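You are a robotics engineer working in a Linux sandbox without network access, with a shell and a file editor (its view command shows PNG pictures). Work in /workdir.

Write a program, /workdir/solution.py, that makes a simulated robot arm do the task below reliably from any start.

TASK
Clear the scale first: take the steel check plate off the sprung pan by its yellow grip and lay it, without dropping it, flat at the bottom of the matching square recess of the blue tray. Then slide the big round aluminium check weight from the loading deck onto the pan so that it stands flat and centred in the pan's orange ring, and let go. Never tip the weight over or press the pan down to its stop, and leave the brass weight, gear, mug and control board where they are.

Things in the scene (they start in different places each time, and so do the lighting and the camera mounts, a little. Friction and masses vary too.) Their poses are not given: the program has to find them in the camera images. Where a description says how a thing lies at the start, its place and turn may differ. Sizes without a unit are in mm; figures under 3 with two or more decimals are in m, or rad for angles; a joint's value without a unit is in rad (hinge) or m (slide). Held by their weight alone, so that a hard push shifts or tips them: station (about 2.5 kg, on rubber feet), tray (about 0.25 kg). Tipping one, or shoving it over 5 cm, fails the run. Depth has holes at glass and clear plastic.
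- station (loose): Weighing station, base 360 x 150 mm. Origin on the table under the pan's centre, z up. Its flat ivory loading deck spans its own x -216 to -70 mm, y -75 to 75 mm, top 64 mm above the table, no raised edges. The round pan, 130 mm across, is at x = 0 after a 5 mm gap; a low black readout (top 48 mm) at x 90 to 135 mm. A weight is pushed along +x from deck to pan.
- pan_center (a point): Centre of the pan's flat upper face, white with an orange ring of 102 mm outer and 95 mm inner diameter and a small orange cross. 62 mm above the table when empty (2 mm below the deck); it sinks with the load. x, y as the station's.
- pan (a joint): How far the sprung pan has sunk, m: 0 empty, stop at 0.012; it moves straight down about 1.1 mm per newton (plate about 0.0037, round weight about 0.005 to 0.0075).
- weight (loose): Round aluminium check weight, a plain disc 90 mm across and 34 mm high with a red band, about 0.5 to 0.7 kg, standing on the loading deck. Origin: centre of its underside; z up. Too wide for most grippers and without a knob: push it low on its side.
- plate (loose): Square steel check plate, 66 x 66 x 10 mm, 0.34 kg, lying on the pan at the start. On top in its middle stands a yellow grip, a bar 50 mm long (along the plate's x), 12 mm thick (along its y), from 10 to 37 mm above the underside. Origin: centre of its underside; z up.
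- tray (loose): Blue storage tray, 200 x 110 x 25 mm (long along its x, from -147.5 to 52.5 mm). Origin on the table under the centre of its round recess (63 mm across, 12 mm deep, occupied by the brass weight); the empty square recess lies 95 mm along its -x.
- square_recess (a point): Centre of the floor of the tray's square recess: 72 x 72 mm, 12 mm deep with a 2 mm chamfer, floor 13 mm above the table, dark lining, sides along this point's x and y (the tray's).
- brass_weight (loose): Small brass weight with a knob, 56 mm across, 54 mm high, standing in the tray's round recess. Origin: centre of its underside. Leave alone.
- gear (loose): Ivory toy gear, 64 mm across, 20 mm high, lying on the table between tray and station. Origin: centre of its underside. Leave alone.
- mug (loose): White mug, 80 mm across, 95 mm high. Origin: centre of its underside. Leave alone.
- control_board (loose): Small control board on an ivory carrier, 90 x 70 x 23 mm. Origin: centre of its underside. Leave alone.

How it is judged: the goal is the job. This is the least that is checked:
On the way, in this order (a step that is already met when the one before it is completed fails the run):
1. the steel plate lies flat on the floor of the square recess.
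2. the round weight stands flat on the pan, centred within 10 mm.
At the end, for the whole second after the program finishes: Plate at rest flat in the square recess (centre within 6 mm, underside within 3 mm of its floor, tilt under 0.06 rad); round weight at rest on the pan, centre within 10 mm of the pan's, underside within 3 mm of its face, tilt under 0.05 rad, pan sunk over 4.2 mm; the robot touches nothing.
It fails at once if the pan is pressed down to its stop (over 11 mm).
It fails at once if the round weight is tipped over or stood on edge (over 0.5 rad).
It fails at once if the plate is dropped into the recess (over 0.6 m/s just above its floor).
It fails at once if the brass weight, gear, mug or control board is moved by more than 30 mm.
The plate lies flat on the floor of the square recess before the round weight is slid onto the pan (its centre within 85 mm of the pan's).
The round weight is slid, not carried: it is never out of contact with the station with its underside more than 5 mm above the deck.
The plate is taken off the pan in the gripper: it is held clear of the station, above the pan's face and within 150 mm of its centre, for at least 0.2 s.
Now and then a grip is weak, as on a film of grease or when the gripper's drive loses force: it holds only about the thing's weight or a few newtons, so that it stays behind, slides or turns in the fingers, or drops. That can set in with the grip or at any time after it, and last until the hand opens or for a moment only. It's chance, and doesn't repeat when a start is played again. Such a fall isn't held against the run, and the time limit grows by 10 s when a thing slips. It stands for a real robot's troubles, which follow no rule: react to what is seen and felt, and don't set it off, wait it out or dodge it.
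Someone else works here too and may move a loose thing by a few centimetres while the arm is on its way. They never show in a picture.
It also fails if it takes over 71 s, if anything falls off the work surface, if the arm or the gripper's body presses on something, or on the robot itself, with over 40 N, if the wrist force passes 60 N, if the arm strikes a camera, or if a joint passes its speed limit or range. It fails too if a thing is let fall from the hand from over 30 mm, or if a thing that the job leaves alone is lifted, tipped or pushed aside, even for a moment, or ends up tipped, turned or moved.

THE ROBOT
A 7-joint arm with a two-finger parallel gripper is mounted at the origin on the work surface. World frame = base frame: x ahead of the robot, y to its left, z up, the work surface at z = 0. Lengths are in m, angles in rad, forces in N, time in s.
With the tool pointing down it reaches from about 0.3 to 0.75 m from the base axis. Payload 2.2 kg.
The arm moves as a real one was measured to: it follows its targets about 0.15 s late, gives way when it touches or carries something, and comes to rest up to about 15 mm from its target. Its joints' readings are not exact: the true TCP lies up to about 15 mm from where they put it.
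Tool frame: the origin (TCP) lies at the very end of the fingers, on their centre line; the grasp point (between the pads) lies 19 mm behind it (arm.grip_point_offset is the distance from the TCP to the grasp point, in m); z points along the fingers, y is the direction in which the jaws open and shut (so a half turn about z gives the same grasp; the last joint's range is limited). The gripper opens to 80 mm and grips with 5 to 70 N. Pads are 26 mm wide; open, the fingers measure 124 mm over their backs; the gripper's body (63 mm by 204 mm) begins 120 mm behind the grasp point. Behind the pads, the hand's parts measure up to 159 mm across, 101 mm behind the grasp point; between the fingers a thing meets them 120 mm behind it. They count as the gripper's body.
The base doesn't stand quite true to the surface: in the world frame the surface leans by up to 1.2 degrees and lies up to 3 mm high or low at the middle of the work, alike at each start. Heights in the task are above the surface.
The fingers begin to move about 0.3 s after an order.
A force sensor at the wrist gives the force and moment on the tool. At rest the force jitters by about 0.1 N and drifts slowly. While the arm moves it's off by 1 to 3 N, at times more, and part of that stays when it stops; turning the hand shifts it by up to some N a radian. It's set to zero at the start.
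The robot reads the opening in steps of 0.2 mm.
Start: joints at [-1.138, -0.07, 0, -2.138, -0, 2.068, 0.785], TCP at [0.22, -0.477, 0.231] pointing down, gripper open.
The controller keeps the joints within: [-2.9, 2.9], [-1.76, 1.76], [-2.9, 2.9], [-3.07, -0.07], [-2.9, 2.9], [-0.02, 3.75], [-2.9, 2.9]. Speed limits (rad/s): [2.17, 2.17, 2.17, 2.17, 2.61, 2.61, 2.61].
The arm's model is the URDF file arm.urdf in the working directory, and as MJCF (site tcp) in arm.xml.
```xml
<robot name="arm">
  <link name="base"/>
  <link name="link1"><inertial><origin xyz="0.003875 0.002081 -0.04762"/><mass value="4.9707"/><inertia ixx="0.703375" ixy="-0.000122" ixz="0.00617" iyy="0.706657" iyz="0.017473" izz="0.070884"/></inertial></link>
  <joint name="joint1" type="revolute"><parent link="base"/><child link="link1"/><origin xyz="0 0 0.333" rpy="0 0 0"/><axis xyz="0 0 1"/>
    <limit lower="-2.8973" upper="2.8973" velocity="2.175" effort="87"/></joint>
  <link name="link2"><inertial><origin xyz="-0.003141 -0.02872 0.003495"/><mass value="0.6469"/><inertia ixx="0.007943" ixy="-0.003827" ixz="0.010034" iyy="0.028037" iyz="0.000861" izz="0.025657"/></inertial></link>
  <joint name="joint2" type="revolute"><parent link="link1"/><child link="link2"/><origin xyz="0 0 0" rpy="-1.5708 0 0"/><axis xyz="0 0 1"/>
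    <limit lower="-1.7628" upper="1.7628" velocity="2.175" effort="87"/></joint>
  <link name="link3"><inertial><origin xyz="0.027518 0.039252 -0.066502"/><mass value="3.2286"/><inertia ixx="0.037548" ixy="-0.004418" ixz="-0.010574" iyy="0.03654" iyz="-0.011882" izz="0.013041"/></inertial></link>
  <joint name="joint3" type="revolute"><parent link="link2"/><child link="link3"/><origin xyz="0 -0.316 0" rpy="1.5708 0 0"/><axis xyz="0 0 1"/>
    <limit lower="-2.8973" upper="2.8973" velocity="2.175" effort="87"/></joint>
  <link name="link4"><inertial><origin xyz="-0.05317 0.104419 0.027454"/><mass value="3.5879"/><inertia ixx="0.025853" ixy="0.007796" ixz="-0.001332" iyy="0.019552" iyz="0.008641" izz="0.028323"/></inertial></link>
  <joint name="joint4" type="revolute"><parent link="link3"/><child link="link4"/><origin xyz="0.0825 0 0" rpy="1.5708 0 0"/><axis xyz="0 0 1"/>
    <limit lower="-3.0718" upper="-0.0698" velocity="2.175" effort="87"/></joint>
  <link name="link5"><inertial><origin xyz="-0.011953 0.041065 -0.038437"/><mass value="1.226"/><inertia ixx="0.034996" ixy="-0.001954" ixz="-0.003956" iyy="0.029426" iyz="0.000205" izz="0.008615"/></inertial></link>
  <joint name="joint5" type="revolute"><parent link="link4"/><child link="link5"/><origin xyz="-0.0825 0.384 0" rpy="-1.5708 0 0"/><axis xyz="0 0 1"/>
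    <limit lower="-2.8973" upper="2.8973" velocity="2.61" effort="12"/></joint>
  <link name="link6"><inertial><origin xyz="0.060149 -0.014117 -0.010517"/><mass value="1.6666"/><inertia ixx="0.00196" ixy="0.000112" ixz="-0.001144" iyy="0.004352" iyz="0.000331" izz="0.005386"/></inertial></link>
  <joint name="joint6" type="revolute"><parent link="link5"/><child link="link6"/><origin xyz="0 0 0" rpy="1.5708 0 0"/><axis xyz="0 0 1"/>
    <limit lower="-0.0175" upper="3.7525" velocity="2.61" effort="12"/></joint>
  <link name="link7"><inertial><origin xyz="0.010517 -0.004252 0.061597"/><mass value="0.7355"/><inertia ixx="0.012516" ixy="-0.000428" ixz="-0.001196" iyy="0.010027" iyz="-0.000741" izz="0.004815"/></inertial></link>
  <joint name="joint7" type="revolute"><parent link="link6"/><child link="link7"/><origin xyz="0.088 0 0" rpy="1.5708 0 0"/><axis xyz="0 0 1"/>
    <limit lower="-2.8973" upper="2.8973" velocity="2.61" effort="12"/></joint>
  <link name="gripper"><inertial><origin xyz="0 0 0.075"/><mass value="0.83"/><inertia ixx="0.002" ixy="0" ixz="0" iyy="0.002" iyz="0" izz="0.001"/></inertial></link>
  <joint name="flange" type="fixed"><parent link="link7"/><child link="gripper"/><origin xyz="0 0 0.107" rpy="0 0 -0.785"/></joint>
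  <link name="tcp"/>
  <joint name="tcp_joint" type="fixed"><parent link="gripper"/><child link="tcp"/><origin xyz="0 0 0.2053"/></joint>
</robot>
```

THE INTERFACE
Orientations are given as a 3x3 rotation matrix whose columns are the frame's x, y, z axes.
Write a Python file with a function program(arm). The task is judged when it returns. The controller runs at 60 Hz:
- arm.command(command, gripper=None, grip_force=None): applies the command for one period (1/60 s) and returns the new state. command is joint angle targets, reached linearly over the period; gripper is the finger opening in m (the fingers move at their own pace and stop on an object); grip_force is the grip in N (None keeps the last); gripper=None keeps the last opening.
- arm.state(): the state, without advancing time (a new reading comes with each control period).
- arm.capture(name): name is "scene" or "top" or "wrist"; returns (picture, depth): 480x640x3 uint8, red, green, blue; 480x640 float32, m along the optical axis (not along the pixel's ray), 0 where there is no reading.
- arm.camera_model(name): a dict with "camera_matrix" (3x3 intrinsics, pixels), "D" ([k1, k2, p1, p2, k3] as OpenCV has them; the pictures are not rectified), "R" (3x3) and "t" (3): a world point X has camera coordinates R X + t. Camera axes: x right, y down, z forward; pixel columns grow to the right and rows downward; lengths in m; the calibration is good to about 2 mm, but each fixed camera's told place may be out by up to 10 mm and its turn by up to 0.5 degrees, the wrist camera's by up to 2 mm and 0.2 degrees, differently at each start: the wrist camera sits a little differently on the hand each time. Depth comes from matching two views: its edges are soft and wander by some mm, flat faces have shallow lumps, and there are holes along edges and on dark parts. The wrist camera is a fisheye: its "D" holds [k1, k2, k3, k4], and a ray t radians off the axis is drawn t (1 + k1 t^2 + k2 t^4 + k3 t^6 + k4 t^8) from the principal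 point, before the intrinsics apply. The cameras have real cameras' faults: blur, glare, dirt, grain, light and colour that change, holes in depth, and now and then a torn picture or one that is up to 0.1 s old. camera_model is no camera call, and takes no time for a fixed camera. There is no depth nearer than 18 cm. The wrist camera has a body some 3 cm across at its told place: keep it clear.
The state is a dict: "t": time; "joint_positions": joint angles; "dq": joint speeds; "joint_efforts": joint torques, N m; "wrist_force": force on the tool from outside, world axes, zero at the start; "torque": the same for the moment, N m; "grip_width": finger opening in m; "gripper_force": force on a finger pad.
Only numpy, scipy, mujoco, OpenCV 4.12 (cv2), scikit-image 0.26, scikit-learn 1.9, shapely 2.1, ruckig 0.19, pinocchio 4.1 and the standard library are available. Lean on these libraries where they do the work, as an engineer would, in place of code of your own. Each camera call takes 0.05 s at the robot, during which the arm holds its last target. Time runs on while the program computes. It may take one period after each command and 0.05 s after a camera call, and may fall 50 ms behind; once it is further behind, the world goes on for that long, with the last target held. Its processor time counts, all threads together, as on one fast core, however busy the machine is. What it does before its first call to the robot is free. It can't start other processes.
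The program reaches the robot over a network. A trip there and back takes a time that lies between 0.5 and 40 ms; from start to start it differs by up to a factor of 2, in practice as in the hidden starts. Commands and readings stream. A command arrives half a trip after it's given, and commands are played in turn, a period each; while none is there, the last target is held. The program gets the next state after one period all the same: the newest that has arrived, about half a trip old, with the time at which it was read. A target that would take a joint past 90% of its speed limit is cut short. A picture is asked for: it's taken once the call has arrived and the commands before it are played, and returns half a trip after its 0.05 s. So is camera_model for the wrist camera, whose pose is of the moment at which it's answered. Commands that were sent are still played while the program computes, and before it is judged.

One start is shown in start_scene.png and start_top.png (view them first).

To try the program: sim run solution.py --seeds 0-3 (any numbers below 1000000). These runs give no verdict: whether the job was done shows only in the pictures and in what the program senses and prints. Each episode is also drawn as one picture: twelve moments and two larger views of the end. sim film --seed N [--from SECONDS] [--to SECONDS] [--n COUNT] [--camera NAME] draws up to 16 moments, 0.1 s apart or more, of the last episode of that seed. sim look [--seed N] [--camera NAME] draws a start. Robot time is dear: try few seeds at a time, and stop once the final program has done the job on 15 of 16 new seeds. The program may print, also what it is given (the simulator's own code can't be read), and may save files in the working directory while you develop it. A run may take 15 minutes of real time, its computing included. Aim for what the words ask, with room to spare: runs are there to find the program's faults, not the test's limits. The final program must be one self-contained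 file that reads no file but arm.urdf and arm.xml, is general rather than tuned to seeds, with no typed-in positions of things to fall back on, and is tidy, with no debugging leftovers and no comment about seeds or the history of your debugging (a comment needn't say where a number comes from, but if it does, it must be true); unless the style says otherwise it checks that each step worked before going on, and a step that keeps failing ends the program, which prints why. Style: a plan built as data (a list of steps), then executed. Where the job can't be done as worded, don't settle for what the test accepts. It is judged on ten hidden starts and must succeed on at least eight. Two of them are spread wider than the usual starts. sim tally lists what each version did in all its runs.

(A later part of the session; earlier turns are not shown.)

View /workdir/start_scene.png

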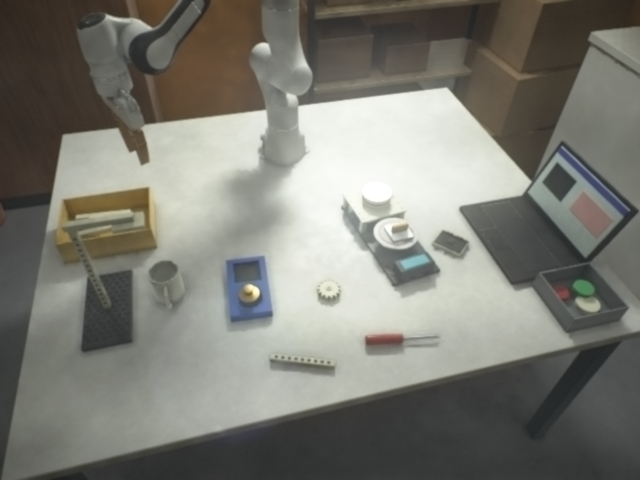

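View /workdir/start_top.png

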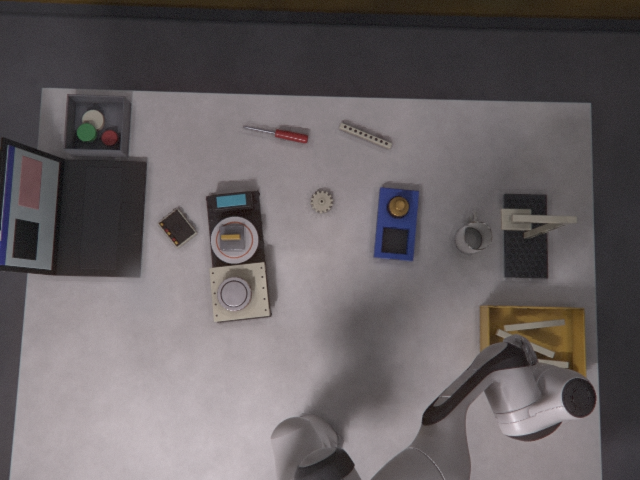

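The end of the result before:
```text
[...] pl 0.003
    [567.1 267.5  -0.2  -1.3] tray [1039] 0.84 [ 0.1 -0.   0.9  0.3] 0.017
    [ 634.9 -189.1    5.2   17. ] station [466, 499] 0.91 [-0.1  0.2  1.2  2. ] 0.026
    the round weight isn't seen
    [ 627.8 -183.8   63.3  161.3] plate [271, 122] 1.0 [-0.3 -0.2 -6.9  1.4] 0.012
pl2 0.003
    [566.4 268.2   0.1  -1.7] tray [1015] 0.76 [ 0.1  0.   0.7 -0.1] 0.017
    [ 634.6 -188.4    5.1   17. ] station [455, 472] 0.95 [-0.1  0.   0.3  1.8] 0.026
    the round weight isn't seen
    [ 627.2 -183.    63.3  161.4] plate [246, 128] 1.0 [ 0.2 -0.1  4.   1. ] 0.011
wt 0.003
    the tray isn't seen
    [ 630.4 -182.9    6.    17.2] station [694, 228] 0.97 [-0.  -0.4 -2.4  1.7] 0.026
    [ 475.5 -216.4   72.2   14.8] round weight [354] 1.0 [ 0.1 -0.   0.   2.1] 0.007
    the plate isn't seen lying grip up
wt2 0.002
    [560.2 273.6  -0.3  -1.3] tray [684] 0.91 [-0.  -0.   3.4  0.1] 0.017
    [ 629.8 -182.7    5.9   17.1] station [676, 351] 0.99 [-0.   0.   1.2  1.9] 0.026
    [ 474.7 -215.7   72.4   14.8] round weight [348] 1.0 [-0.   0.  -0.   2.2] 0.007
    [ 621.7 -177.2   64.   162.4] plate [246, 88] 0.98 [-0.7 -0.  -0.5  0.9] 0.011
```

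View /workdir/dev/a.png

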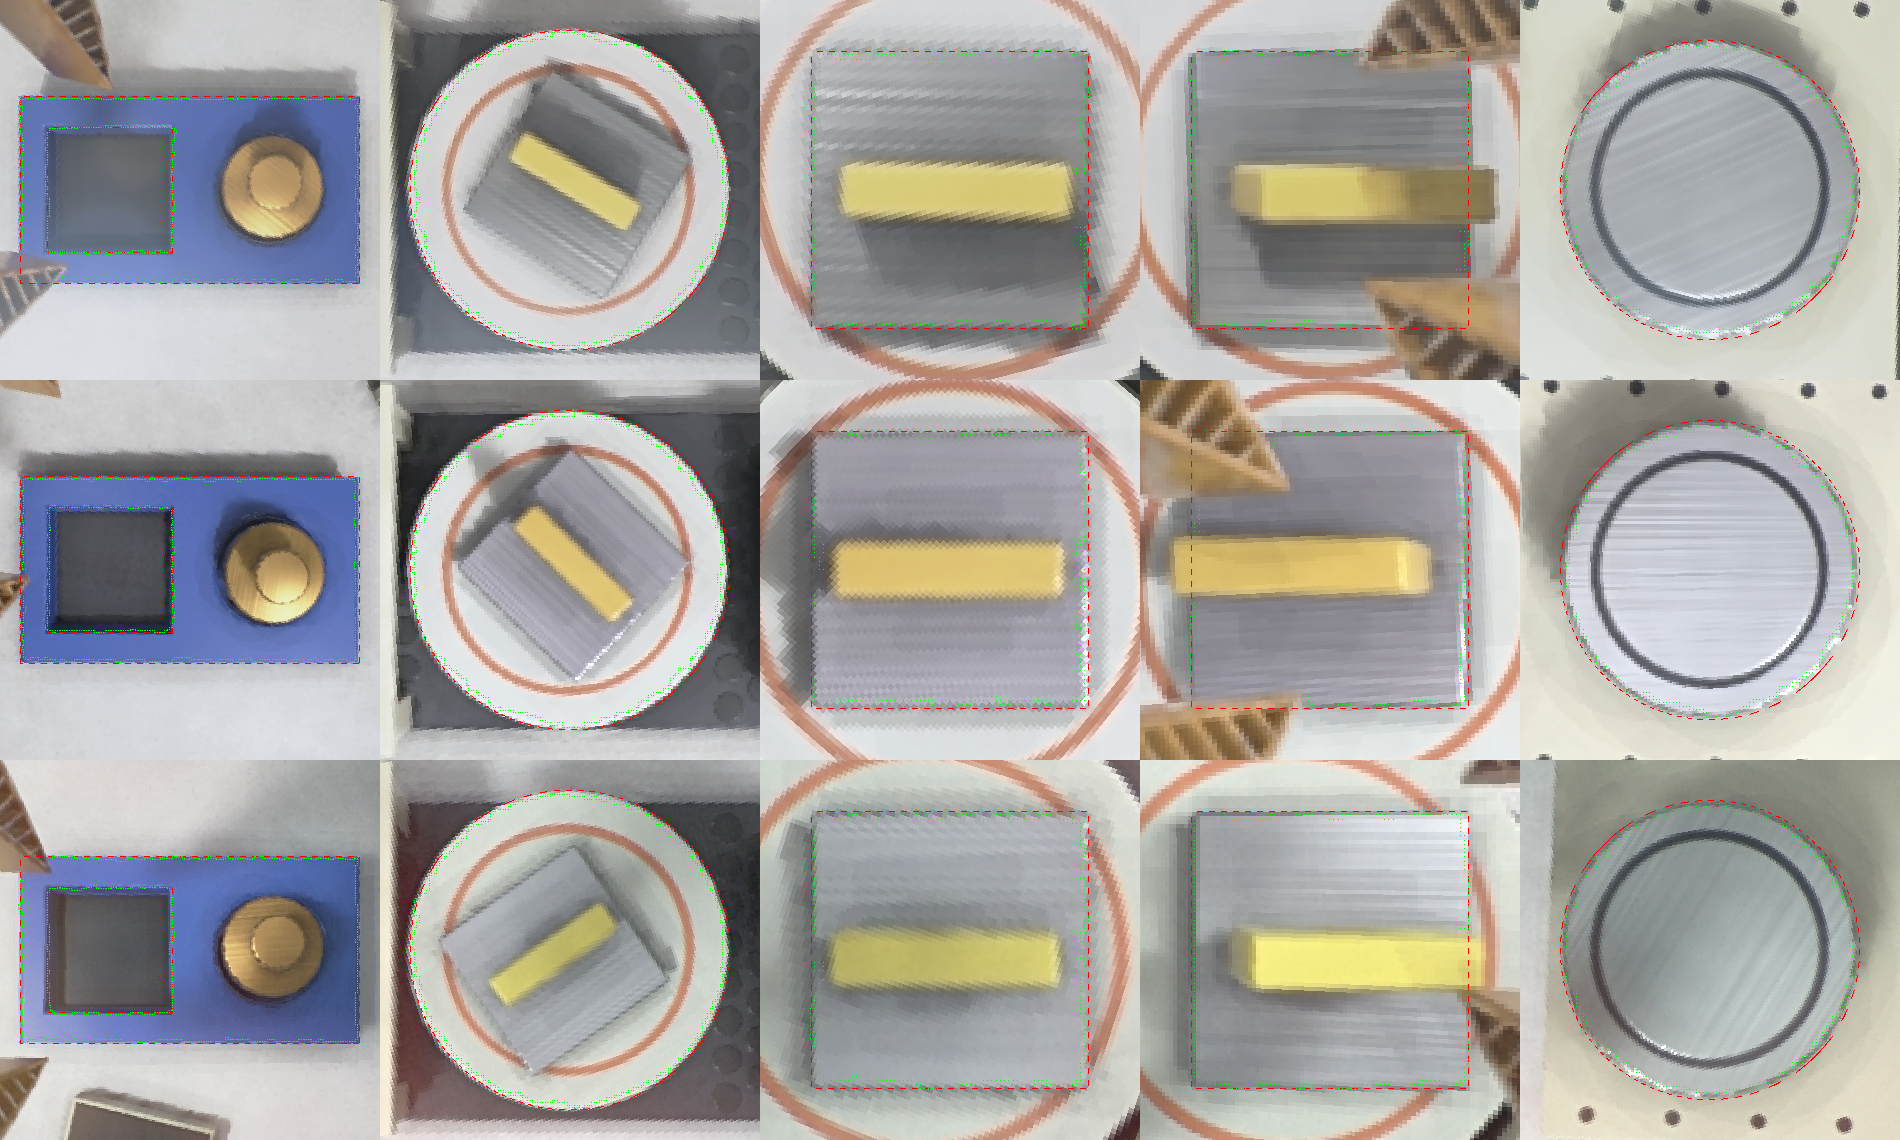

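```bash
cd /workdir; python3 - <<'E'
exec(open('dev/base.py').read())
import pickle,glob
for f in sorted(glob.glob('dev/p0_*.pkl'))[:3]:
    d=pickle.load(open(f,'rb'))
    P=cloud(d['top'][0][1],d['top'][1],False);ok=(d['top'][0][1]>0)&(P[...,0]>.47)&(P[...,1]<-.3)&(P[...,2]>.13);print(P[ok].min(0),P[ok].max(0))
    ok=(d['top'][0][1]>0)&(P[...,1]>.2)&(P[...,2]>.13);print(P[ok].min(0),P[ok].max(0))
E
cat > dev/head.py <<'E'
"""Move the check plate from the scale to its tray, then slide the round weight onto the pan.

The top camera gives the rough layout. Everything exact is measured with the wrist camera just
before it's needed, and relative to the hand, so the arm's own errors drop out. The job is the
list PLAN at the end of this file. Poses are 4x4 matrices in the frame of the joint readings.
"""
from collections import Counter, deque
from dataclasses import dataclass
from typing import Callable

import cv2
import mujoco
import numpy as np
from scipy.optimize import least_squares
from scipy.spatial import cKDTree
from scipy.spatial.transform import Rotation

cv2.setNumThreads(1)

# The things, m.
DECK_TOP, PAN_TOP = 0.064, 0.062
PLATE_TOP, GRIP_TOP, GRIP_THICKNESS = 0.010, 0.037, 0.012
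RECESS_DEPTH = 0.012
WEIGHT_RADIUS = 0.045

# How they are handled, m and N. Heights are of the fingertips unless said otherwise.
LOOK_HEIGHT = 0.17          # over the table, for an overview
CLEAR_HEIGHT = 0.118        # over the table, clear of the round weight and the mug
CARRY_HEIGHT = 0.082        # plate's underside over the table, clear of deck, pan and brass weight
GRASP_HEIGHT = 0.015        # over the plate's underside
PUSH_HEIGHT = 0.010         # over the deck
GRASP_OPENING, PUSH_OPENING = 0.044, 0.046
GRIP_FORCE = 40.0
FINGERTIP_HALF_WIDTH = 0.010
EDGE_DROP = 0.003           # a face ends where the surface has dropped by this much


class Failure(Exception):
    """A step didn't do what it should."""


class PlateLoose(Failure):
    """The plate isn't in the hand, or in the recess, and has to be picked up again."""


E
python3 - <<'E'
s=open('/workdir/dev/vision.py').read()
s=s.replace('''        self.dbg=(shape.name,[len(e) for e in edges],np.mean(abs(fit.fun) < 0.002).round(2),(fit.x*1e3).round(1),edges)\n''','')
s=s.replace('best[0] < 0.7','best[0] < 0.5').replace("0.055), 0.012),)","0.055), RECESS_DEPTH),)")
s=s.replace('''        yellow = (blue < 0.78 * green) & (green > 0.72 * red) & (green < 1.15 * red)
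''','''        ridge = cv2.morphologyEx(self.depth, cv2.MORPH_BLACKHAT, np.ones((31, 31), np.uint8)) > 0.008
        yellow = ridge & (self.depth > 0) & (blue < 0.88 * green) & (green > 0.68 * red)
''')
s=s.replace('''            if 0.035 < np.ptp(bar @ along) < 0.06:
''','''            if 0.035 < np.ptp(bar @ along) < 0.06 and np.std(bar @ [-along[1], along[0]]) < 0.005:
''')
s=s.replace('''    def level_if_flat''','''    def find_held_plate(self, hand):
        """The plate between the fingers, from the part of it that shows ahead of them."""
        ahead = self.patch((hand @ shift(0.022, 0, 0.008))[:3, 3], 0.034)
        ahead = ahead[local(hand, ahead)[:, 0] > 0.014]
        if len(ahead) < 150:
            raise Failure("the plate isn't seen in the hand")
        centre, normal = fit_plane(ahead, 0.0015)
        pads = (hand @ shift(z=-0.011))[:3, 3]
        origin = pads - normal * ((pads - centre) @ normal + PLATE_TOP)
        sideways = hand[:3, 1]
        guess = frame(origin, normal - sideways * (normal @ sideways), hand[:3, 0])
        return self.refine(PLATE, self.level_if_flat(guess))

    def level_if_flat''')
open('/workdir/dev/vision.py','w').write(s)
E
cat > dev/motion.py <<'E'


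# ---------------------------------------------------------------- motion

class Robot:
    """Straight, guarded hand moves on a soft arm with joint friction.

    The arm behaves like springs and dampers at its joints and flange. The torque that a move
    needs is therefore asked for as an offset of the joint targets, and feedback removes the rest.
    """
    PERIOD = 1 / 60
    DELAY = 4               # periods from a command to the reading that shows it
    JOINT_SPRING = np.diag([40.0, 30, 50, 25, 35, 25, 10])
    JOINT_DAMPER = np.diag([5.5, 6.3, 6.3, 6.0, 3.3, 2.0, 1.2])
    FLANGE_SPRING = np.diag([750.0] * 3 + [15.0] * 3)
    FLANGE_DAMPER = np.diag([37.0] * 3 + [2.0] * 3)
    FRICTION = np.array([1.0, 1.6, 0.85, 0.75, 0.47, 0.8, 0.37])

    def __init__(self, arm):
        self.arm = arm
        self.model = mujoco.MjModel.from_xml_path("arm.xml")
        self.data = mujoco.MjData(self.model)
        self.flange = self.model.body("gripper").id
        self.limits = self.model.jnt_range.T + [[0.02], [-0.02]]
        self.state = arm.state()
        self.forces = deque([self.state["wrist_force"]], maxlen=3)
        self.opening = None
        self.trim = np.zeros(7)
        self.halt()
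        self.lenses = {name: arm.camera_model(name) for name in ("top", "wrist")}
        self.top_camera, wrist = (np.linalg.inv(pose(m["t"], m["R"])) for m in self.lenses.values())
        self.camera_on_hand = relative(self.hand, wrist)

    def forward(self, joints):
        self.data.qpos[:] = joints
        mujoco.mj_kinematics(self.model, self.data)
        mujoco.mj_comPos(self.model, self.data)
        return pose(self.data.site_xpos[0], self.data.site_xmat[0].reshape(3, 3))

    def inverse(self, target, joints):
        """Joints for a pose close to that of `joints`, with the elbow drawn upright."""
        jacobian = np.zeros((7, 7))
        jacobian[6, 2] = 1
        for _ in range(2):
            now = self.forward(joints)
            mujoco.mj_jacSite(self.model, self.data, jacobian[:3], jacobian[3:6], 0)
            error = np.r_[target[:3, 3] - now[:3, 3], turn_between(now, target), -0.01 * joints[2]]
            joints = joints + np.linalg.solve(jacobian.T @ jacobian + 1e-5 * np.eye(7), jacobian.T @ error)
        return np.clip(joints, *self.limits)

    @property
    def hand(self):
        return self.forward(self.state["joint_positions"])

    @property
    def force(self):
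        return np.mean(self.forces, axis=0)

    @property
    def width(self):
        return self.state["grip_width"]

    def halt(self):
        """Make the place where the arm is its target."""
        self.joints = self.state["joint_positions"].copy()
        self.speed = np.zeros(7)
        self.sent = deque([self.joints] * self.DELAY, maxlen=self.DELAY)

    def track(self, joints):
        """Follow `joints` for one period."""
        speed = (joints - self.joints) / self.PERIOD
        acceleration = np.clip((speed - self.speed) / self.PERIOD, -8, 8)
        error = self.sent[0] - self.state["joint_positions"]
        self.joints, self.speed = joints, speed
        self.sent.append(joints)

        self.forward(joints)
        jacobian, inertial = np.zeros((6, 7)), np.zeros(7)
        mujoco.mj_jacBody(self.model, self.data, jacobian[:3], jacobian[3:], self.flange)
        mujoco.mj_crb(self.model, self.data)
        mujoco.mj_mulM(self.model, self.data, inertial, acceleration)
        spring = self.JOINT_SPRING + jacobian.T @ self.FLANGE_SPRING @ jacobian
        damper = self.JOINT_DAMPER + jacobian.T @ self.FLANGE_DAMPER @ jacobian
        self.trim = np.clip(self.trim + 2.0 * self.PERIOD * spring @ np.clip(error, -0.005, 0.005),
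                            -3 * self.FRICTION, 3 * self.FRICTION)
        sliding = np.clip(0.9 * np.tanh(speed / 0.01) + 0.5 * np.tanh(error / 0.002), -1, 1)
        torque = inertial + damper @ speed + self.FRICTION * sliding + self.trim
        command = np.clip(joints + 0.4 * error + np.linalg.solve(spring, torque), *self.limits)
        self.state = self.arm.command(command, self.opening, GRIP_FORCE)
        self.forces.append(self.state["wrist_force"])

    def wait(self, seconds):
        for _ in range(round(seconds / self.PERIOD)):
            self.track(self.joints)

    def move(self, target, speed=0.5, limit=12.0, bow=np.zeros(3), watch=None):
        """Go to a pose, on a line or bent sideways by `bow`, calling `watch` each period.

        Returns False, having stopped, if the wrist force changes by more than `limit`.
        """
        start, resting = self.forward(self.joints), self.force
        way, turn = target[:3, 3] - start[:3, 3], turn_between(start, target)
        length, angle = np.linalg.norm(way) + np.linalg.norm(bow), np.linalg.norm(turn)
        seconds = max(1.875 * length / speed, np.sqrt(5.8 * length / 1.0), 1.875 * angle / 1.4,
                      np.sqrt(5.8 * angle / 4.0), 0.3)
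        time = np.linspace(0, 1, round(seconds / self.PERIOD) + 1)[1:]
        for u in np.r_[time ** 3 * (10 - 15 * time + 6 * time ** 2), np.ones(self.DELAY)]:
            rotation = Rotation.from_rotvec(u * turn).as_matrix() @ start[:3, :3]
            position = start[:3, 3] + u * way + 4 * u * (1 - u) * bow
            self.track(self.inverse(pose(position, rotation), self.joints))
            if watch:
                watch()
            if np.linalg.norm(self.force - resting) > limit:
                self.halt()
                return False
        return True

    def go(self, target, **options):
        """A move that must meet nothing."""
        if not self.move(target, **options):
            raise Failure("the hand met something")

    def set_fingers(self, opening):
        """Order an opening and wait until the fingers have come to rest."""
        self.opening = opening
        if abs(self.width - opening) < 0.002:
            return
        self.wait(0.45)
        for _ in range(15):
            before = self.width
            self.wait(0.1)
            if abs(self.width - before) < 0.0005:
                return

    def view(self, name):
        picture, depth = self.arm.capture(name)
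        camera = self.hand @ self.camera_on_hand if name == "wrist" else self.top_camera
        return View(picture, depth, self.lenses[name], camera, fisheye=name == "wrist")
E
cat > dev/job.py <<'E'


# ---------------------------------------------------------------- the job

POINT_DOWN = np.diag([1.0, -1, -1, 1])


def facing_out(thing, ways):
    """Of a pose's `ways` equal turns about its z, the one whose x points away from the base."""
    turns = [thing @ shift(yaw=2 * np.pi * k / ways) for k in range(ways)]
    return max(turns, key=lambda turned: turned[:2, 0] @ thing[:2, 3])


def is_near(a, b, distance, angle):
    return np.linalg.norm(a[:3, 3] - b[:3, 3]) < distance and np.linalg.norm(turn_between(a, b)) < angle


class Job:
    """What is known of the scene, and the actions and checks that the plan is made of."""

    def __init__(self, arm):
        self.robot = Robot(arm)
        self.view = self.station = self.tray = self.plate = self.weight = None
        self.layout = self.surroundings = None      # clouds from the top and the wrist camera
        self.in_hand = None                         # the plate in the hand's frame
        self.route = None                           # carrying height and sideways bow
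        self.push_reach = FINGERTIP_HALF_WIDTH + np.sqrt(WEIGHT_RADIUS ** 2 - PUSH_OPENING ** 2 / 4)

    # ---- helpers

    def observe(self, measure, camera="wrist", tries=3):
        """Measure something in a fresh picture taken at rest; a bad picture is taken again."""
        for remaining in reversed(range(tries)):
            self.robot.wait(0.2)
            try:
                self.view = self.robot.view(camera)
                return measure(self.view)
            except Failure:
                if not remaining:
                    raise

    def height(self, thing):
        return local(self.view.table, thing[:3, 3])[2]

    def raised(self, thing, height):
        """The pose lifted to at least `height` over the table."""
        return pose(self.view.table[:3, 2] * max(0, height - self.height(thing))) @ thing

    def travel(self, target):
        """Take the empty hand to a pose, over the top of everything."""
        hand = self.robot.hand
        if np.linalg.norm(target[:2, 3] - hand[:2, 3]) > 0.012 or not is_near(hand, target, np.inf, 0.2):
            if self.height(hand) < CLEAR_HEIGHT - 0.008:
                self.robot.go(self.raised(hand, CLEAR_HEIGHT))
            if self.height(target) < CLEAR_HEIGHT - 0.008:
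                self.robot.go(self.raised(target, CLEAR_HEIGHT))
        self.robot.go(target, limit=8.0 if self.height(target) < CLEAR_HEIGHT - 0.008 else 15.0)

    def look_over(self, thing, measure):
        """Measure with the wrist camera above a place; failing that, from other viewpoints."""
        spot = frame(self.view.on_table(thing)[:3, 3], self.view.table[:3, 2], thing[:3, 3])
        viewpoints = [(-0.06, 0, LOOK_HEIGHT), (-0.09, 0.04, LOOK_HEIGHT + 0.04), (-0.03, -0.05, LOOK_HEIGHT)]
        for viewpoint in viewpoints:
            self.travel(spot @ shift(*viewpoint) @ POINT_DOWN)
            try:
                return self.observe(measure, tries=2)
            except Failure:
                if viewpoint is viewpoints[-1]:
                    raise

    def holding(self):
        return abs(self.robot.width - GRIP_THICKNESS) < 0.005

    def check_held(self):
        if not self.holding():
            raise PlateLoose("the plate isn't between the fingers")

    def follow_plate(self):
        """While the plate is held, keep note of where it is, to know where to look if it falls."""
        if self.holding():
            self.plate = self.robot.hand @ self.in_hand

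    def measure_in_hand(self, view):
        self.check_held()
        self.plate = view.find_held_plate(self.robot.hand)
        self.in_hand = relative(self.robot.hand, self.plate)

    def hand_for(self, plate):
        """The hand's pose that puts the held plate at a pose."""
        return plate @ np.linalg.inv(self.in_hand)

    # ---- the layout

    def survey(self):
        def measure(view):
            self.station, self.tray = (view.search(shape, shift(0.5), 0.45, np.pi) for shape in (STATION, TRAY))
        self.observe(measure, camera="top")
        self.layout = self.view.cloud
        self.plate = self.station @ shift(z=PAN_TOP)

    def check_layout(self):
        for shape, thing in ((STATION, self.station), (TRAY, self.tray)):
            if not 0.25 < np.hypot(*thing[:2, 3]) < 0.82:
                raise Failure(f"the {shape.name} is out of reach")

    # ---- the plate

    def locate_plate(self, view):
        self.plate = facing_out(view.find_plate(self.plate), 2)

    def find_plate(self):
        if self.robot.width < GRIP_THICKNESS + 0.005:
            self.robot.set_fingers(GRASP_OPENING)
        self.robot.opening = GRASP_OPENING
        self.look_over(self.plate, self.locate_plate)
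        self.surroundings = self.view.cloud

    def check_plate_upright(self):
        if tilt(relative(self.view.table, self.plate)) > 0.75:
            raise Failure("the plate leans too steeply to be taken by its grip")

    def hover_pose(self):
        return self.plate @ shift(z=GRIP_TOP + 0.020) @ POINT_DOWN

    def reach_for_plate(self):
        """Centre the hand over the grip by sight, then lower the fingers on both sides of it."""
        for _ in range(4):
            self.travel(self.hover_pose())
            self.observe(self.locate_plate)
            if is_near(self.robot.hand, self.hover_pose(), 0.004, 0.06):
                break
        self.robot.go(self.plate @ shift(z=GRASP_HEIGHT) @ POINT_DOWN, speed=0.06, limit=3.5)

    def check_astride_grip(self):
        def measure(view):
            error, _ = view.trace(PLATE.faces[0], self.plate)
            if error is None:
                raise Failure("the plate isn't under the hand")
            if relative(self.tray, self.plate)[2, 3] > RECESS_DEPTH / 2 or \
                    np.linalg.norm(local(self.tray, self.plate[:3, 3])) > 0.02:
                self.plate = view.refine(PLATE, self.plate)
        self.observe(measure)
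        if not is_near(self.robot.hand, self.plate @ shift(z=GRASP_HEIGHT) @ POINT_DOWN, 0.006, 0.1):
            raise Failure("the fingers aren't on both sides of the grip")

    def grasp_plate(self):
        self.robot.set_fingers(0.0)
        self.in_hand = relative(self.robot.hand, self.plate)

    def plan_route(self):
        """A low, short arc to the recess that keeps away from the things to be left alone."""
        points = np.vstack([self.layout, self.surroundings])
        heights = local(self.view.table, points)[:, 2]
        on_station, on_tray = local(self.station, points).T, local(self.tray, points).T
        others = (heights < 0.13) & (np.linalg.norm(points[:, :2] - self.plate[:2, 3], axis=1) > 0.055)
        tall = others & (heights > CARRY_HEIGHT - 0.004)
        own = (box(on_station[0] + 0.04, on_station[1], 0.40, 0.19) < 0) | \
              (box(on_tray[0], on_tray[1], 0.14, 0.15) < 0)
        avoid = cKDTree(points[tall | (others & ~own & (heights > 0.013)), :2])
        start, way = self.plate[:2, 3], self.tray[:2, 3] - self.plate[:2, 3]
        u = np.linspace(0, 1, 30)[:, None]

        def path(bow):
            return start + u * way + 4 * u * (1 - u) * bow

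        def cost(bow):
            nearness = np.maximum(0, 0.085 - avoid.query(path(bow))[0])
            return 0.1 * np.linalg.norm(bow) + nearness.mean() + nearness[3:-3].max()

        bow = min((share * np.array([-way[1], way[0]]) for share in np.linspace(-0.4, 0.4, 17)), key=cost)
        passed = cKDTree(path(bow)).query(points[tall, :2])[0] < 0.07
        top = np.sort(heights[tall][passed])[-3] if passed.sum() >= 3 else 0
        self.route = (max(CARRY_HEIGHT, top + 0.018), np.append(bow, 0))

    def lift_plate(self):
        """Lift the plate; if it slides or turns in the fingers, set it back where it lay."""
        self.plan_route()
        lay, gripped = self.plate, self.in_hand
        clear = self.raised(lay, max(self.route[0], self.height(lay) + 0.022))
        self.robot.go(self.hand_for(clear), speed=0.15)
        self.check_held()
        try:
            self.observe(self.measure_in_hand)
            slipped = not is_near(gripped, self.in_hand, 0.007, 0.2)
        except Failure:
            slipped = True
        if slipped:
            if self.holding():
                self.robot.move(self.hand_for(lay), speed=0.05, limit=4.5)
            raise PlateLoose("the plate slipped in the fingers")

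    def carry_plate(self):
        height, bow = self.route
        above = self.raised(facing_out(self.tray, 4), height)
        self.robot.go(self.hand_for(above), speed=0.35, bow=bow, watch=self.follow_plate)

    def seat_pose(self, height):
        """The plate's pose `height` over the recess floor, at the quarter turn nearest to its own."""
        heading = relative(self.tray, self.plate)[:2, 0]
        quarters = np.round(np.arctan2(heading[1], heading[0]) / (np.pi / 2))
        return self.tray @ shift(z=height, yaw=quarters * np.pi / 2)

    def align_plate(self):
        """Bring the plate just over the recess, measuring both in the same picture."""
        def measure(view):
            self.measure_in_hand(view)
            self.tray = view.find(TRAY, self.tray)

        hover = RECESS_DEPTH + 0.007
        if local(self.tray, self.plate[:3, 3])[2] < hover - 0.004:
            self.robot.go(self.hand_for(self.raised(self.plate, self.height(self.tray) + hover + 0.02)))
        for _ in range(5):
            self.observe(measure)
            offset = local(self.tray, self.plate[:3, 3])
            if np.hypot(*offset[:2]) < 0.0015 and is_near(self.plate, self.seat_pose(hover), 0.004, 0.03):
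                return
            if np.hypot(*offset[:2]) > 0.022:
                self.robot.go(self.hand_for(self.raised(self.plate, CARRY_HEIGHT)), watch=self.follow_plate)
                self.robot.go(self.hand_for(self.raised(self.seat_pose(0), CARRY_HEIGHT)), watch=self.follow_plate)
            self.robot.go(self.hand_for(self.seat_pose(hover)), speed=0.15, limit=7.0, watch=self.follow_plate)
        self.observe(measure)

    def check_over_recess(self):
        self.check_held()
        if np.hypot(*local(self.tray, self.plate[:3, 3])[:2]) > 0.003:
            raise Failure("the plate isn't over the recess")

    def seat_plate(self):
        """Lower the plate until the floor takes its weight."""
        self.robot.move(self.hand_for(self.seat_pose(-0.004)), speed=0.03, limit=4.5)
        self.robot.halt()
        self.follow_plate()

    def check_on_floor(self):
        def measure(view):
            self.tray = view.find(TRAY, self.tray, reach=0.03, swing=0.1)
            error, _ = view.trace(PLATE.faces[0], self.plate)
            if error is None:
                raise Failure("the plate isn't seen in the hand")
            return local(self.tray, self.plate[:3, 3])[2] + error
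        self.check_held()
        gap = self.observe(measure)
        if gap > 0.003:
            raise Failure(f"the plate stopped {gap * 1000:.0f} mm over the floor")

    def release_plate(self):
        self.robot.set_fingers(GRASP_OPENING)
        self.robot.go(self.raised(self.robot.hand, self.height(self.tray) + 0.045))

    def check_in_recess(self):
        def measure(view):
            self.locate_plate(view)
            self.tray = view.find(TRAY, self.tray)
        self.look_over(self.tray, measure)
        lies = relative(self.tray, self.plate)
        if np.hypot(*lies[:2, 3]) > 0.006 or abs(lies[2, 3]) > 0.0025 or tilt(lies) > 0.05:
            raise PlateLoose("the plate doesn't lie flat in the recess")

    # ---- the round weight

    def locate_weight(self, view):
        """The station, and the weight on it."""
        self.station = view.find(STATION, self.station)
        self.weight = view.find(WEIGHT, self.station @ shift(-0.1), reach=0.135)

    def weight_offset(self):
        """Where the weight stands, from the pan's centre, in the station's axes."""
        return local(self.station, self.weight[:3, 3])[:2]

    def find_weight(self):
        if self.height(self.robot.hand) < CLEAR_HEIGHT - 0.008:
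            self.back_off()
        self.robot.opening = PUSH_OPENING
        self.look_over(self.station @ shift(-0.06), self.locate_weight)

    def check_weight_on_station(self):
        x, y = self.weight_offset()
        if box(x + 0.085, y, 0.27, 0.15) > 0:
            raise Failure("the round weight isn't on the station")

    def pusher_pose(self, spot, heading, gap=0.0):
        """The hand with its two fingertips `gap` behind a weight at `spot`, pushing along `heading`."""
        behind = self.station @ shift(*spot, DECK_TOP + PUSH_HEIGHT, np.arctan2(heading[1], heading[0]))
        return behind @ shift(-self.push_reach - gap) @ POINT_DOWN

    def pushes_forwards(self):
        """Whether the hand can face the way of the push, with the camera over the weight."""
        way = self.station[:2, 3] - self.weight[:2, 3]
        return way @ self.station[:2, 3] > -0.25 * np.linalg.norm(way) * np.hypot(*self.station[:2, 3])

    def get_behind_weight(self):
        """Lower the open fingertips behind the weight, where they make a V that steers it."""
        def start():
            offset = self.weight_offset()
            target = self.pusher_pose(offset, -offset, gap=0.014)
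            return target if self.pushes_forwards() else target @ shift(yaw=np.pi)

        for _ in range(3):
            self.travel(self.raised(start(), CLEAR_HEIGHT))
            if not self.pushes_forwards():
                break
            self.observe(self.locate_weight)
            if is_near(self.robot.hand, self.raised(start(), CLEAR_HEIGHT), 0.008, 0.5):
                break
        self.robot.go(start(), speed=0.08, limit=5.0)

    def check_behind_weight(self):
        if self.pushes_forwards():
            self.observe(self.locate_weight)
            ahead, aside, _ = local(self.robot.hand, self.weight[:3, 3])
            if abs(aside) > 0.012 or ahead > self.push_reach + 0.03:
                raise Failure("the round weight isn't in front of the fingertips")

    def push_weight(self):
        """Push in short strokes, measuring the weight against the pan after each."""
        heading = -self.weight_offset()
        if not self.pushes_forwards():
            self.robot.go(self.pusher_pose((0, 0), heading) @ shift(yaw=np.pi), speed=0.04, limit=14.0)
            return
        aside = 0.0
        for _ in range(9):
            offset = self.weight_offset()
            left = np.linalg.norm(offset)
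            if left > 0.035:
                heading = -offset
            if -offset @ heading < 0.0015 * np.linalg.norm(heading):
                return
            rest = max(left - 0.055, 0.010) if left > 0.018 else 0.0
            target = self.pusher_pose(offset * rest / left, heading) @ shift(0, -aside)
            self.robot.go(target, speed=0.07 if rest > 0.03 else 0.04, limit=14.0)
            self.observe(self.locate_weight)
            ahead, aside, _ = local(self.robot.hand, self.weight[:3, 3])
            if abs(aside) > 0.012 or abs(ahead - self.push_reach) > 0.012:
                raise Failure("the round weight got away from the fingertips")
            self.push_reach = ahead

    def back_off(self):
        """Draw the fingertips away from the weight, then up."""
        hand = self.robot.hand
        if self.weight is not None and abs(local(hand, self.weight[:3, 3])[0]) < self.push_reach + 0.008:
            hand = hand @ shift(-0.012 * np.sign(local(hand, self.weight[:3, 3])[0]))
            self.robot.go(hand)
        self.robot.go(self.raised(hand, CLEAR_HEIGHT))

    def check_weight_centred(self):
        self.look_over(self.station, self.locate_weight)
        miss = np.linalg.norm(self.weight_offset())
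        if miss > 0.005:
            raise Failure(f"the round weight is {miss * 1000:.0f} mm off the pan's centre")
        if local(self.station, self.weight[:3, 3])[2] > PAN_TOP - 0.002:
            raise Failure("the pan hasn't sunk under the round weight")


# ---------------------------------------------------------------- the plan

@dataclass(frozen=True)
class Step:
    name: str
    action: Callable
    check: Callable
    retry_from: str         # where to take up the plan again if this step fails
    tries: int = 4


PLAN = [
    Step("survey", Job.survey, Job.check_layout, "survey"),
    Step("find plate", Job.find_plate, Job.check_plate_upright, "find plate", tries=2),
    Step("reach for plate", Job.reach_for_plate, Job.check_astride_grip, "find plate"),
    Step("grasp plate", Job.grasp_plate, Job.check_held, "find plate"),
    Step("lift plate", Job.lift_plate, Job.check_held, "lift plate"),
    Step("carry plate", Job.carry_plate, Job.check_held, "carry plate"),
    Step("align plate", Job.align_plate, Job.check_over_recess, "align plate"),
    Step("seat plate", Job.seat_plate, Job.check_on_floor, "align plate"),
    Step("release plate", Job.release_plate, Job.check_in_recess, "find plate"),
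    Step("find weight", Job.find_weight, Job.check_weight_on_station, "find weight", tries=2),
    Step("get behind weight", Job.get_behind_weight, Job.check_behind_weight, "find weight"),
    Step("push weight", Job.push_weight, Job.check_push_done, "find weight"),
    Step("let go", Job.back_off, Job.check_weight_centred, "find weight"),
]


def execute(plan, job):
    """Run the steps in turn, going back after a failure, until done or a step is out of tries."""
    names = [step.name for step in plan]
    failures = Counter()
    index = 0
    while index < len(plan):
        step = plan[index]
        try:
            step.action(job)
            step.check(job)
        except Failure as failure:
            print(f"{job.robot.state['t']:5.1f} s  {step.name} failed: {failure}")
            failures[step.name] += 1
            if failures[step.name] >= step.tries:
                print(f"Giving up: '{step.name}' failed {step.tries} times, last because {failure}.")
                return
            index = names.index("find plate" if isinstance(failure, PlateLoose) else step.retry_from)
        else:
            print(f"{job.robot.state['t']:5.1f} s  {step.name}: done")
            index += 1
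    x, y = job.weight_offset() * 1000
    print(f"The plate lies in the recess; the weight stands {np.hypot(x, y):.1f} mm from the pan's centre.")


def program(arm):
    execute(PLAN, Job(arm))
E
python3 - <<'E'
s=open('/workdir/dev/job.py').read()
s=s.replace('''            self.robot.go(self.pusher_pose((0, 0), heading) @ shift(yaw=np.pi), speed=0.04, limit=14.0)
''','''            self.robot.go(self.pusher_pose((0, 0), heading) @ shift(yaw=np.pi), speed=0.04, limit=14.0)
            self.weight = self.station @ shift(z=PAN_TOP)
''')
s=s.replace('''    def back_off''','''    def check_push_done(self):
        if np.linalg.norm(self.weight_offset()) > 0.015:
            raise Failure("the round weight hasn't reached the middle of the pan")

    def back_off''')
open('/workdir/dev/job.py','w').write(s)
E
cat dev/head.py dev/vision.py dev/motion.py dev/job.py > solution.py
cat > dev/trace.py <<'E'

import pickle as _pk, time as _tm, builtins as _b
_prog=program
def program(arm):
    log=[];shots=[];ev=[]
    tr=Robot.track
    def track(s,j):
        tr(s,j);log.append((j,s.state))
    Robot.track=track
    vw=Robot.view
    class A:
        def __getattr__(s,n):return getattr(arm,n)
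        def capture(s,n):
            s.last=arm.capture(n);return s.last
    a=A()
    def view(s,n):
        v=vw(s,n);shots.append((s.state['t'],n,*a.last,s.lenses[n],v.camera,s.hand));return v
    Robot.view=view
    mv=Robot.move
    def move(s,T,**k):
        f0=s.force;i=len(log);r=mv(s,T,**k);d=np.array([l[1]['wrist_force'] for l in log[i:]])-f0
        ev.append('%5.1f move %s err %s dF %.1f lim %s %s'%(s.state['t'],(T[:3,3]*1e3).round(),(local(T,s.hand[:3,3])*1e3).round(1),np.linalg.norm(d,axis=1).max(),k.get('limit'),'' if r else 'STOP'));return r
    Robot.move=move
    ob=Job.observe
    def sh(B,T):
        r=relative(B,T);return '%s y%.3f t%.3f'%((r[:3,3]*1e3).round(1),np.arctan2(r[1,0],r[0,0]),tilt(r))
    def observe(s,m,**k):
        n=len(shots)
        try:return ob(s,m,**k)
        finally:
            try:
                H=s.robot.hand@POINT_DOWN
                ev.append('%5.1f  look#%d x%d '%(s.robot.state['t'],len(shots)-1,len(shots)-n)+(('w/hand %s w/st %s hand/st z %.1f'%(sh(H,s.weight),(local(s.station,s.weight[:3,3])*1e3).round(1),local(s.station,H[:3,3])[2]*1e3)) if s.weight is not None else 'p/hand %s p/tray %s'%(sh(H,s.plate),sh(s.tray,s.plate)))+' gw %.1f gf %.1f'%(s.robot.width*1e3,s.robot.state['gripper_force']))
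            except Exception as e: pass
    Job.observe=observe
    def pr(x): _b.print(x);ev.append(x)
    globals()['print']=pr
    try:_prog(a)
    finally:
        name='dev/runs/r%d'%(_tm.time()*1000%1e9);_b.print(name)
        open(name+'.txt','w').write('\n'.join(ev)+'\n');_pk.dump((log,shots),open(name+'.pkl','wb'))
E
mkdir -p dev/runs; cat > dev/go.sh <<'E'
cd /workdir; cat solution.py dev/trace.py > dev/traced.py; sim run dev/traced.py --seeds $1
E
sh dev/go.sh 0-1; cat dev/runs/*.txt
```

```text
[ 0.56472488 -0.62798175  0.13050426] [ 0.63937536 -0.43716509  0.33170567]
[0.45474441 0.73721179 0.13000063] [0.78227432 0.78976924 0.21843397]
[ 0.55995409 -0.67025053  0.13002246] [ 0.62228967 -0.42689253  0.31587543]
[0.43507899 0.75379838 0.13004588] [0.76029337 0.82276539 0.21696987]
[ 0.56781841 -0.67682508  0.13098693] [ 0.62565589 -0.44932159  0.3290514 ]
[0.44277946 0.73434239 0.13000349] [0.76976816 0.79167564 0.21575968]
seed 0: stopped at 29.45 s: the program stopped with an error, or used up its computing time (29.45 s, 0.07 s of it while the program computed)
  peaks (forces smoothed over 0.04 s; joint_speed as a share of its limit): {'wrist_N': 5.25, 'joint_speed': 0.51}
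  printed:
    Traceback (most recent call last):
      File "/workdir/dev/traced.py", line 921, in program
        open(name+'.txt','w').write('\n'.join(ev)+'\n');_pk.dump((log,shots),open(name+'.pkl','wb'))
                                                        ~~~~~~~~^^^^^^^^^^^^^^^^^^^^^^^^^^^^^^^^^^^^
    OSError: [Errno 27] File too large
      0.2 s  survey: done
      3.2 s  find plate: done
      6.1 s  reach for plate: done
      7.1 s  grasp plate: done
      7.7 s  lift plate: done
      9.6 s  carry plate: done
     12.0 s  align plate: done
     12.9 s  seat plate failed: the plate stopped 13 mm over the floor
     14.3 s  align plate: done
     15.7 s  seat plate: done
     21.8 s  release plate failed: the plate's edges don't fit its shape
     25.6 s  find plate failed: the plate's edges don't fit its shape
     29.4 s  find plate failed: the plate's edges don't fit its shape
    Giving up: 'find plate' failed 2 times, last because the plate's edges don't fit its shape.
    dev/runs/r214434160
seed 1: ran (29.02 s, 0.19 s of it while the program computed)
  peaks (forces smoothed over 0.04 s; joint_speed as a share of its limit): {'wrist_N': 5.4, 'joint_speed': 0.45}
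  printed:
      0.2 s  survey: done
      2.4 s  find plate: done
      5.1 s  reach for plate: done
      6.0 s  grasp plate: done
      6.6 s  lift plate: done
      9.5 s  carry plate: done
     12.6 s  align plate: done
     14.1 s  seat plate: done
     20.1 s  release plate failed: the plate's edges don't fit its shape
     23.8 s  find plate failed: the plate's edges don't fit its shape
     27.6 s  find plate failed: the plate's edges don't fit its shape
    Giving up: 'find plate' failed 2 times, last because the plate's edges don't fit its shape.
    dev/runs/r214432031
seed 0 drawn, picture: /workdir/pics/film_12_0.png
seed 1 drawn, picture: /workdir/pics/film_12_1.png
2 run
  0.2 s  survey: done
  2.2 move [ 562. -149.  165.] err [-0.1 -2.3  0.2] dF 5.2 lim 15.0 
  2.4  look#1 x1 p/hand [  73.4  -17.3 -100. ] y-0.070 t0.037 p/tray [  86.3 -472.2   56.8] y-0.288 t0.036 gw 43.9 gf 0.0
  2.4 s  find plate: done
  3.2 move [ 628. -181.  121.] err [ 1.9 -0.6  0.6] dF 3.4 lim 15.0 
  3.4  look#2 x1 p/hand [ -2.1  -1.5 -57.7] y0.016 t0.001 p/tray [  85.6 -473.    55.5] y-0.272 t0.036 gw 43.9 gf 0.0
  4.9 move [ 627. -183.   78.] err [-0.1 -0.6  1.4] dF 1.0 lim 3.5 
  5.1  look#3 x1 p/hand [ -0.7   0.5 -13.6] y-0.006 t0.001 p/tray [  85.1 -471.6   55.4] y-0.279 t0.036 gw 43.9 gf 0.0
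  5.1 s  reach for plate: done
  6.0 s  grasp plate: done
  6.4 move [ 627. -183.  100.] err [ 0.5  1.5 -1.2] dF 4.8 lim None 
  6.6  look#4 x1 p/hand [  0.    3.2 -14.3] y-0.002 t0.002 p/tray [  85.2 -470.7   78.8] y-0.277 t0.036 gw 9.9 gf 40.0
  6.6 s  lift plate: done
  9.5 move [560. 291.  82.] err [-0.1 -0.3  0.1] dF 3.7 lim None 
  9.5 s  carry plate: done
  9.7  look#5 x1 p/hand [ -0.8   3.2 -13.6] y-0.003 t0.035 p/tray [-20.6  12.1  57.6] y-0.010 t0.065 gw 9.9 gf 40.0
 10.1 move [560. 292.  93.] err [ 0.5 -0.4 -1.2] dF 2.1 lim None 
 10.5 move [579. 279.  94.] err [-0.1 -0.1  0.5] dF 2.2 lim None 
 11.2 move [580. 278.  44.] err [-1.2 -1.5  2. ] dF 3.9 lim 7.0 
 11.4  look#6 x1 p/hand [ -0.5   3.1 -13.7] y-0.009 t0.036 p/tray [ 2.5  2.2 19.2] y-0.018 t0.000 gw 9.9 gf 40.0
 11.8 move [578. 278.  44.] err [-1.6  0.3  0. ] dF 1.0 lim 7.0 
 12.0  look#7 x1 p/hand [ -0.8   3.1 -13.7] y-0.006 t0.033 p/tray [-1.9 -0.5 18.9] y0.004 t0.000 gw 9.9 gf 40.0
 12.4 move [578. 279.  44.] err [ 0.6 -0.7 -0.9] dF 0.9 lim 7.0 
 12.6  look#8 x1 p/hand [ -0.4   3.1 -13.6] y-0.006 t0.036 p/tray [ 0.9  0.7 20. ] y0.001 t0.000 gw 9.9 gf 40.0
 12.6 s  align plate: done
 13.9 move [578. 278.  21.] err [ 0.3 -0.3 -5.1] dF 5.2 lim 4.5 STOP
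 14.1  look#9 x1 p/hand [ -0.7   3.  -13.6] y-0.006 t0.037 p/tray [1.5 0.2 1.2] y-0.004 t0.001 gw 9.9 gf 40.0
 14.1 s  seat plate: done
 15.5 move [578. 279.  56.] err [ 1.6  1.3 -4.9] dF 3.3 lim None 
 16.1 move [579. 279. 116.] err [ 0.1  1.5 -4. ] dF 5.3 lim None 
 17.0 move [521. 258. 168.] err [-0.1  0.8  0.1] dF 2.7 lim 15.0 
 17.5  look#11 x2 p/hand [  61.3    0.2 -155.8] y-0.481 t0.003 p/tray [1.5 0.2 1.2] y-0.004 t0.001 gw 43.9 gf 0.0
 18.2 move [476. 282. 207.] err [-1.1  0.2 -1.4] dF 2.6 lim 15.0 
 18.7  look#13 x2 p/hand [  91.5  -40.2 -197. ] y-0.477 t0.004 p/tray [1.5 0.2 1.2] y-0.004 t0.001 gw 43.9 gf 0.0
 19.6 move [570. 226. 169.] err [-0.2  0.5 -0.6] dF 3.0 lim 15.0 
 20.1  look#15 x2 p/hand [  31.8   50.  -156.2] y-0.476 t0.002 p/tray [1.5 0.2 1.2] y-0.004 t0.001 gw 43.9 gf 0.0
 20.1 s  release plate failed: the plate's edges don't fit its shape
 20.8 move [522. 259. 167.] err [-1.2 -2.2 -0.4] dF 3.2 lim 15.0 
 21.2  look#17 x2 p/hand [  61.    -1.1 -155.4] y-0.469 t0.001 p/tray [1.5 0.2 1.2] y-0.004 t0.001 gw 43.9 gf 0.0
 22.0 move [477. 283. 206.] err [-1.5 -1.3 -0.9] dF 3.3 lim 15.0 
 22.4  look#19 x2 p/hand [  90.6  -41.9 -195.1] y-0.474 t0.002 p/tray [1.5 0.2 1.2] y-0.004 t0.001 gw 43.9 gf 0.0
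 23.4 move [571. 227. 169.] err [-0.  -0.1 -0.4] dF 2.8 lim 15.0 
 23.8  look#21 x2 p/hand [  30.    49.7 -155.6] y-0.476 t0.005 p/tray [1.5 0.2 1.2] y-0.004 t0.001 gw 43.9 gf 0.0
 23.8 s  find plate failed: the plate's edges don't fit its shape
 24.5 move [522. 259. 167.] err [-1.1 -1.1 -0.3] dF 2.4 lim 15.0 
 25.0  look#23 x2 p/hand [  60.8    0.6 -155.2] y-0.472 t0.006 p/tray [1.5 0.2 1.2] y-0.004 t0.001 gw 43.9 gf 0.0
 25.7 move [477. 283. 206.] err [-1.3 -0.2 -0.8] dF 2.3 lim 15.0 
 26.2  look#25 x2 p/hand [  90.3  -39.9 -195.2] y-0.476 t0.007 p/tray [1.5 0.2 1.2] y-0.004 t0.001 gw 43.9 gf 0.0
 27.1 move [571. 227. 169.] err [ 0.   0.3 -0.5] dF 3.0 lim 15.0 
 27.6  look#27 x2 p/hand [  29.9   50.2 -155.5] y-0.475 t0.007 p/tray [1.5 0.2 1.2] y-0.004 t0.001 gw 43.9 gf 0.0
 27.6 s  find plate failed: the plate's edges don't fit its shape
Giving up: 'find plate' failed 2 times, last because the plate's edges don't fit its shape.
  0.2 s  survey: done
  3.0 move [604. 107. 174.] err [ 0.3 -2.4  0. ] dF 4.6 lim 15.0 
  3.2  look#1 x1 p/hand [  58.3  -11.2 -113.5] y-0.574 t0.030 p/tray [190.4 271.9  43.1] y-0.557 t0.030 gw 43.9 gf 0.0
  3.2 s  find plate: done
  4.3 move [661. 108. 117.] err [-0.6 -0.7 -0.2] dF 2.5 lim 15.0 
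  4.5  look#2 x1 p/hand [  0.6  -0.  -58.1] y-0.004 t0.002 p/tray [190.8 272.5  42.2] y-0.567 t0.031 gw 43.9 gf 0.0
  5.9 move [662. 108.  74.] err [-0.2 -0.3  1.6] dF 1.4 lim 3.5 
  6.1  look#3 x1 p/hand [ -1.1   0.2 -13.5] y0.007 t0.001 p/tray [190.  273.6  42.1] y-0.557 t0.031 gw 43.9 gf 0.0
  6.1 s  reach for plate: done
  7.1 s  grasp plate: done
  7.5 move [662. 109.  96.] err [ 1.2  0.6 -1.1] dF 5.6 lim None 
  7.7  look#4 x1 p/hand [ -0.6   1.1 -13.9] y-0.001 t0.004 p/tray [189.6 273.   64.8] y-0.567 t0.031 gw 9.9 gf 40.0
  7.7 s  lift plate: done
  9.6 move [ 516. -191.  102.] err [-1.9  2.5 -1.3] dF 4.6 lim None 
  9.6 s  carry plate: done
  9.8  look#5 x1 p/hand [ -0.4   1.3 -14.1] y-0.006 t0.019 p/tray [-6.5  5.4 71. ] y-0.008 t0.000 gw 9.9 gf 40.0
 10.6 move [ 522. -200.   52.] err [0.7 1.3 1.5] dF 2.7 lim 7.0 
 10.8  look#6 x1 p/hand [ -0.6   1.  -14. ] y0.017 t0.017 p/tray [ 1.4 -2.6 19. ] y0.014 t0.000 gw 9.9 gf 40.0
 11.2 move [ 522. -199.   52.] err [-1.4 -0.  -0.5] dF 1.2 lim 7.0 
 11.4  look#7 x1 p/hand [ -0.9   1.  -13. ] y0.015 t0.046 p/tray [-1.6 -0.3 20.4] y-0.001 t0.060 gw 9.9 gf 40.0
 11.8 move [ 521. -198.   51.] err [-0.5 -0.1  1.4] dF 1.8 lim 7.0 
 12.0  look#8 x1 p/hand [ -1.3   1.2 -12.9] y0.005 t0.051 p/tray [ 0.3 -1.3 19.5] y-0.007 t0.000 gw 9.9 gf 40.0
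 12.0 s  align plate: done
 12.7 move [ 522. -199.   28.] err [ -0.5   0.2 -17.8] dF 5.2 lim 4.5 STOP
 12.9  look#9 x1 p/hand [ -1.9   1.5 -12.8] y0.005 t0.053 p/tray [-1.8 -0.1 13.7] y-0.009 t0.008 gw 9.9 gf 40.0
 12.9 s  seat plate failed: the plate stopped 13 mm over the floor
 13.4 move [ 520. -198.   71.] err [ 0.3  1.3 -4.5] dF 2.5 lim None 
 13.6  look#10 x1 p/hand [ -0.9   1.7 -13.4] y-0.011 t0.037 p/tray [-4.2  1.3 38.8] y-0.017 t0.000 gw 9.9 gf 40.0
 14.1 move [ 522. -199.   51.] err [-0.4 -0.2  3.2] dF 3.0 lim 7.0 
 14.3  look#11 x1 p/hand [ -1.2   1.  -13.4] y0.006 t0.037 p/tray [ 0.7 -1.3 18.1] y0.013 t0.000 gw 9.9 gf 40.0
 14.3 s  align plate: done
 15.4 move [ 522. -199.   28.] err [ 0.2 -0.1 -4.9] dF 5.5 lim 4.5 STOP
 15.7  look#12 x1 p/hand [ -1.4   1.1 -13.4] y0.008 t0.038 p/tray [ 0.8 -0.5  0.9] y-0.000 t0.001 gw 9.9 gf 40.0
 15.7 s  seat plate: done
 17.1 move [ 522. -198.   64.] err [ 0.9  0.2 -6.3] dF 3.1 lim None 
 17.8 move [ 523. -196.  123.] err [ 0.1 -0.2 -6.3] dF 5.8 lim None 
 18.7 move [ 464. -171.  175.] err [-0.8 -1.8 -0.2] dF 3.7 lim 15.0 
 19.2  look#14 x2 p/hand [  61.5   -2.4 -156.4] y0.546 t0.008 p/tray [ 0.8 -0.5  0.9] y-0.000 t0.001 gw 43.9 gf 0.0
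 19.9 move [ 450. -122.  213.] err [-2.6 -2.5 -2.2] dF 2.4 lim 15.0 
 20.4  look#16 x2 p/hand [  91.7  -41.9 -197.4] y0.538 t0.003 p/tray [ 0.8 -0.5  0.9] y-0.000 t0.001 gw 43.9 gf 0.0
 21.4 move [ 474. -229.  177.] err [1.2 0.9 0.4] dF 2.6 lim 15.0 
 21.8  look#18 x2 p/hand [  29.6   50.4 -155.7] y0.538 t0.000 p/tray [ 0.8 -0.5  0.9] y-0.000 t0.001 gw 43.9 gf 0.0
 21.8 s  release plate failed: the plate's edges don't fit its shape
 22.5 move [ 465. -171.  175.] err [-2.  -1.2 -0.6] dF 3.1 lim 15.0 
 23.0  look#20 x2 p/hand [  60.8    1.3 -156.6] y0.540 t0.008 p/tray [ 0.8 -0.5  0.9] y-0.000 t0.001 gw 43.9 gf 0.0
 23.7 move [ 451. -121.  213.] err [-2.3 -0.3 -1.7] dF 2.5 lim 15.0 
 24.2  look#22 x2 p/hand [  90.7  -38.9 -196.6] y0.537 t0.010 p/tray [ 0.8 -0.5  0.9] y-0.000 t0.001 gw 43.9 gf 0.0
 25.1 move [ 475. -228.  177.] err [0.9 2.1 0.6] dF 2.7 lim 15.0 
 25.6  look#24 x2 p/hand [  29.3   51.7 -155.1] y0.534 t0.010 p/tray [ 0.8 -0.5  0.9] y-0.000 t0.001 gw 43.9 gf 0.0
 25.6 s  find plate failed: the plate's edges don't fit its shape
 26.3 move [ 465. -171.  175.] err [-2.  -1.4 -0.5] dF 2.4 lim 15.0 
 26.8  look#26 x2 p/hand [  60.7    1.1 -156.4] y0.542 t0.007 p/tray [ 0.8 -0.5  0.9] y-0.000 t0.001 gw 43.9 gf 0.0
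 27.5 move [ 451. -121.  213.] err [-2.5 -1.4 -1.6] dF 2.8 lim 15.0 
 28.0  look#28 x2 p/hand [  91.1  -40.7 -196.2] y0.539 t0.006 p/tray [ 0.8 -0.5  0.9] y-0.000 t0.001 gw 43.9 gf 0.0
 28.9 move [ 475. -228.  177.] err [0.9 0.9 0.6] dF 2.5 lim 15.0 
 29.4  look#30 x2 p/hand [  29.2   50.1 -155.4] y0.538 t0.005 p/tray [ 0.8 -0.5  0.9] y-0.000 t0.001 gw 43.9 gf 0.0
 29.4 s  find plate failed: the plate's edges don't fit its shape
Giving up: 'find plate' failed 2 times, last because the plate's edges don't fit its shape.
```

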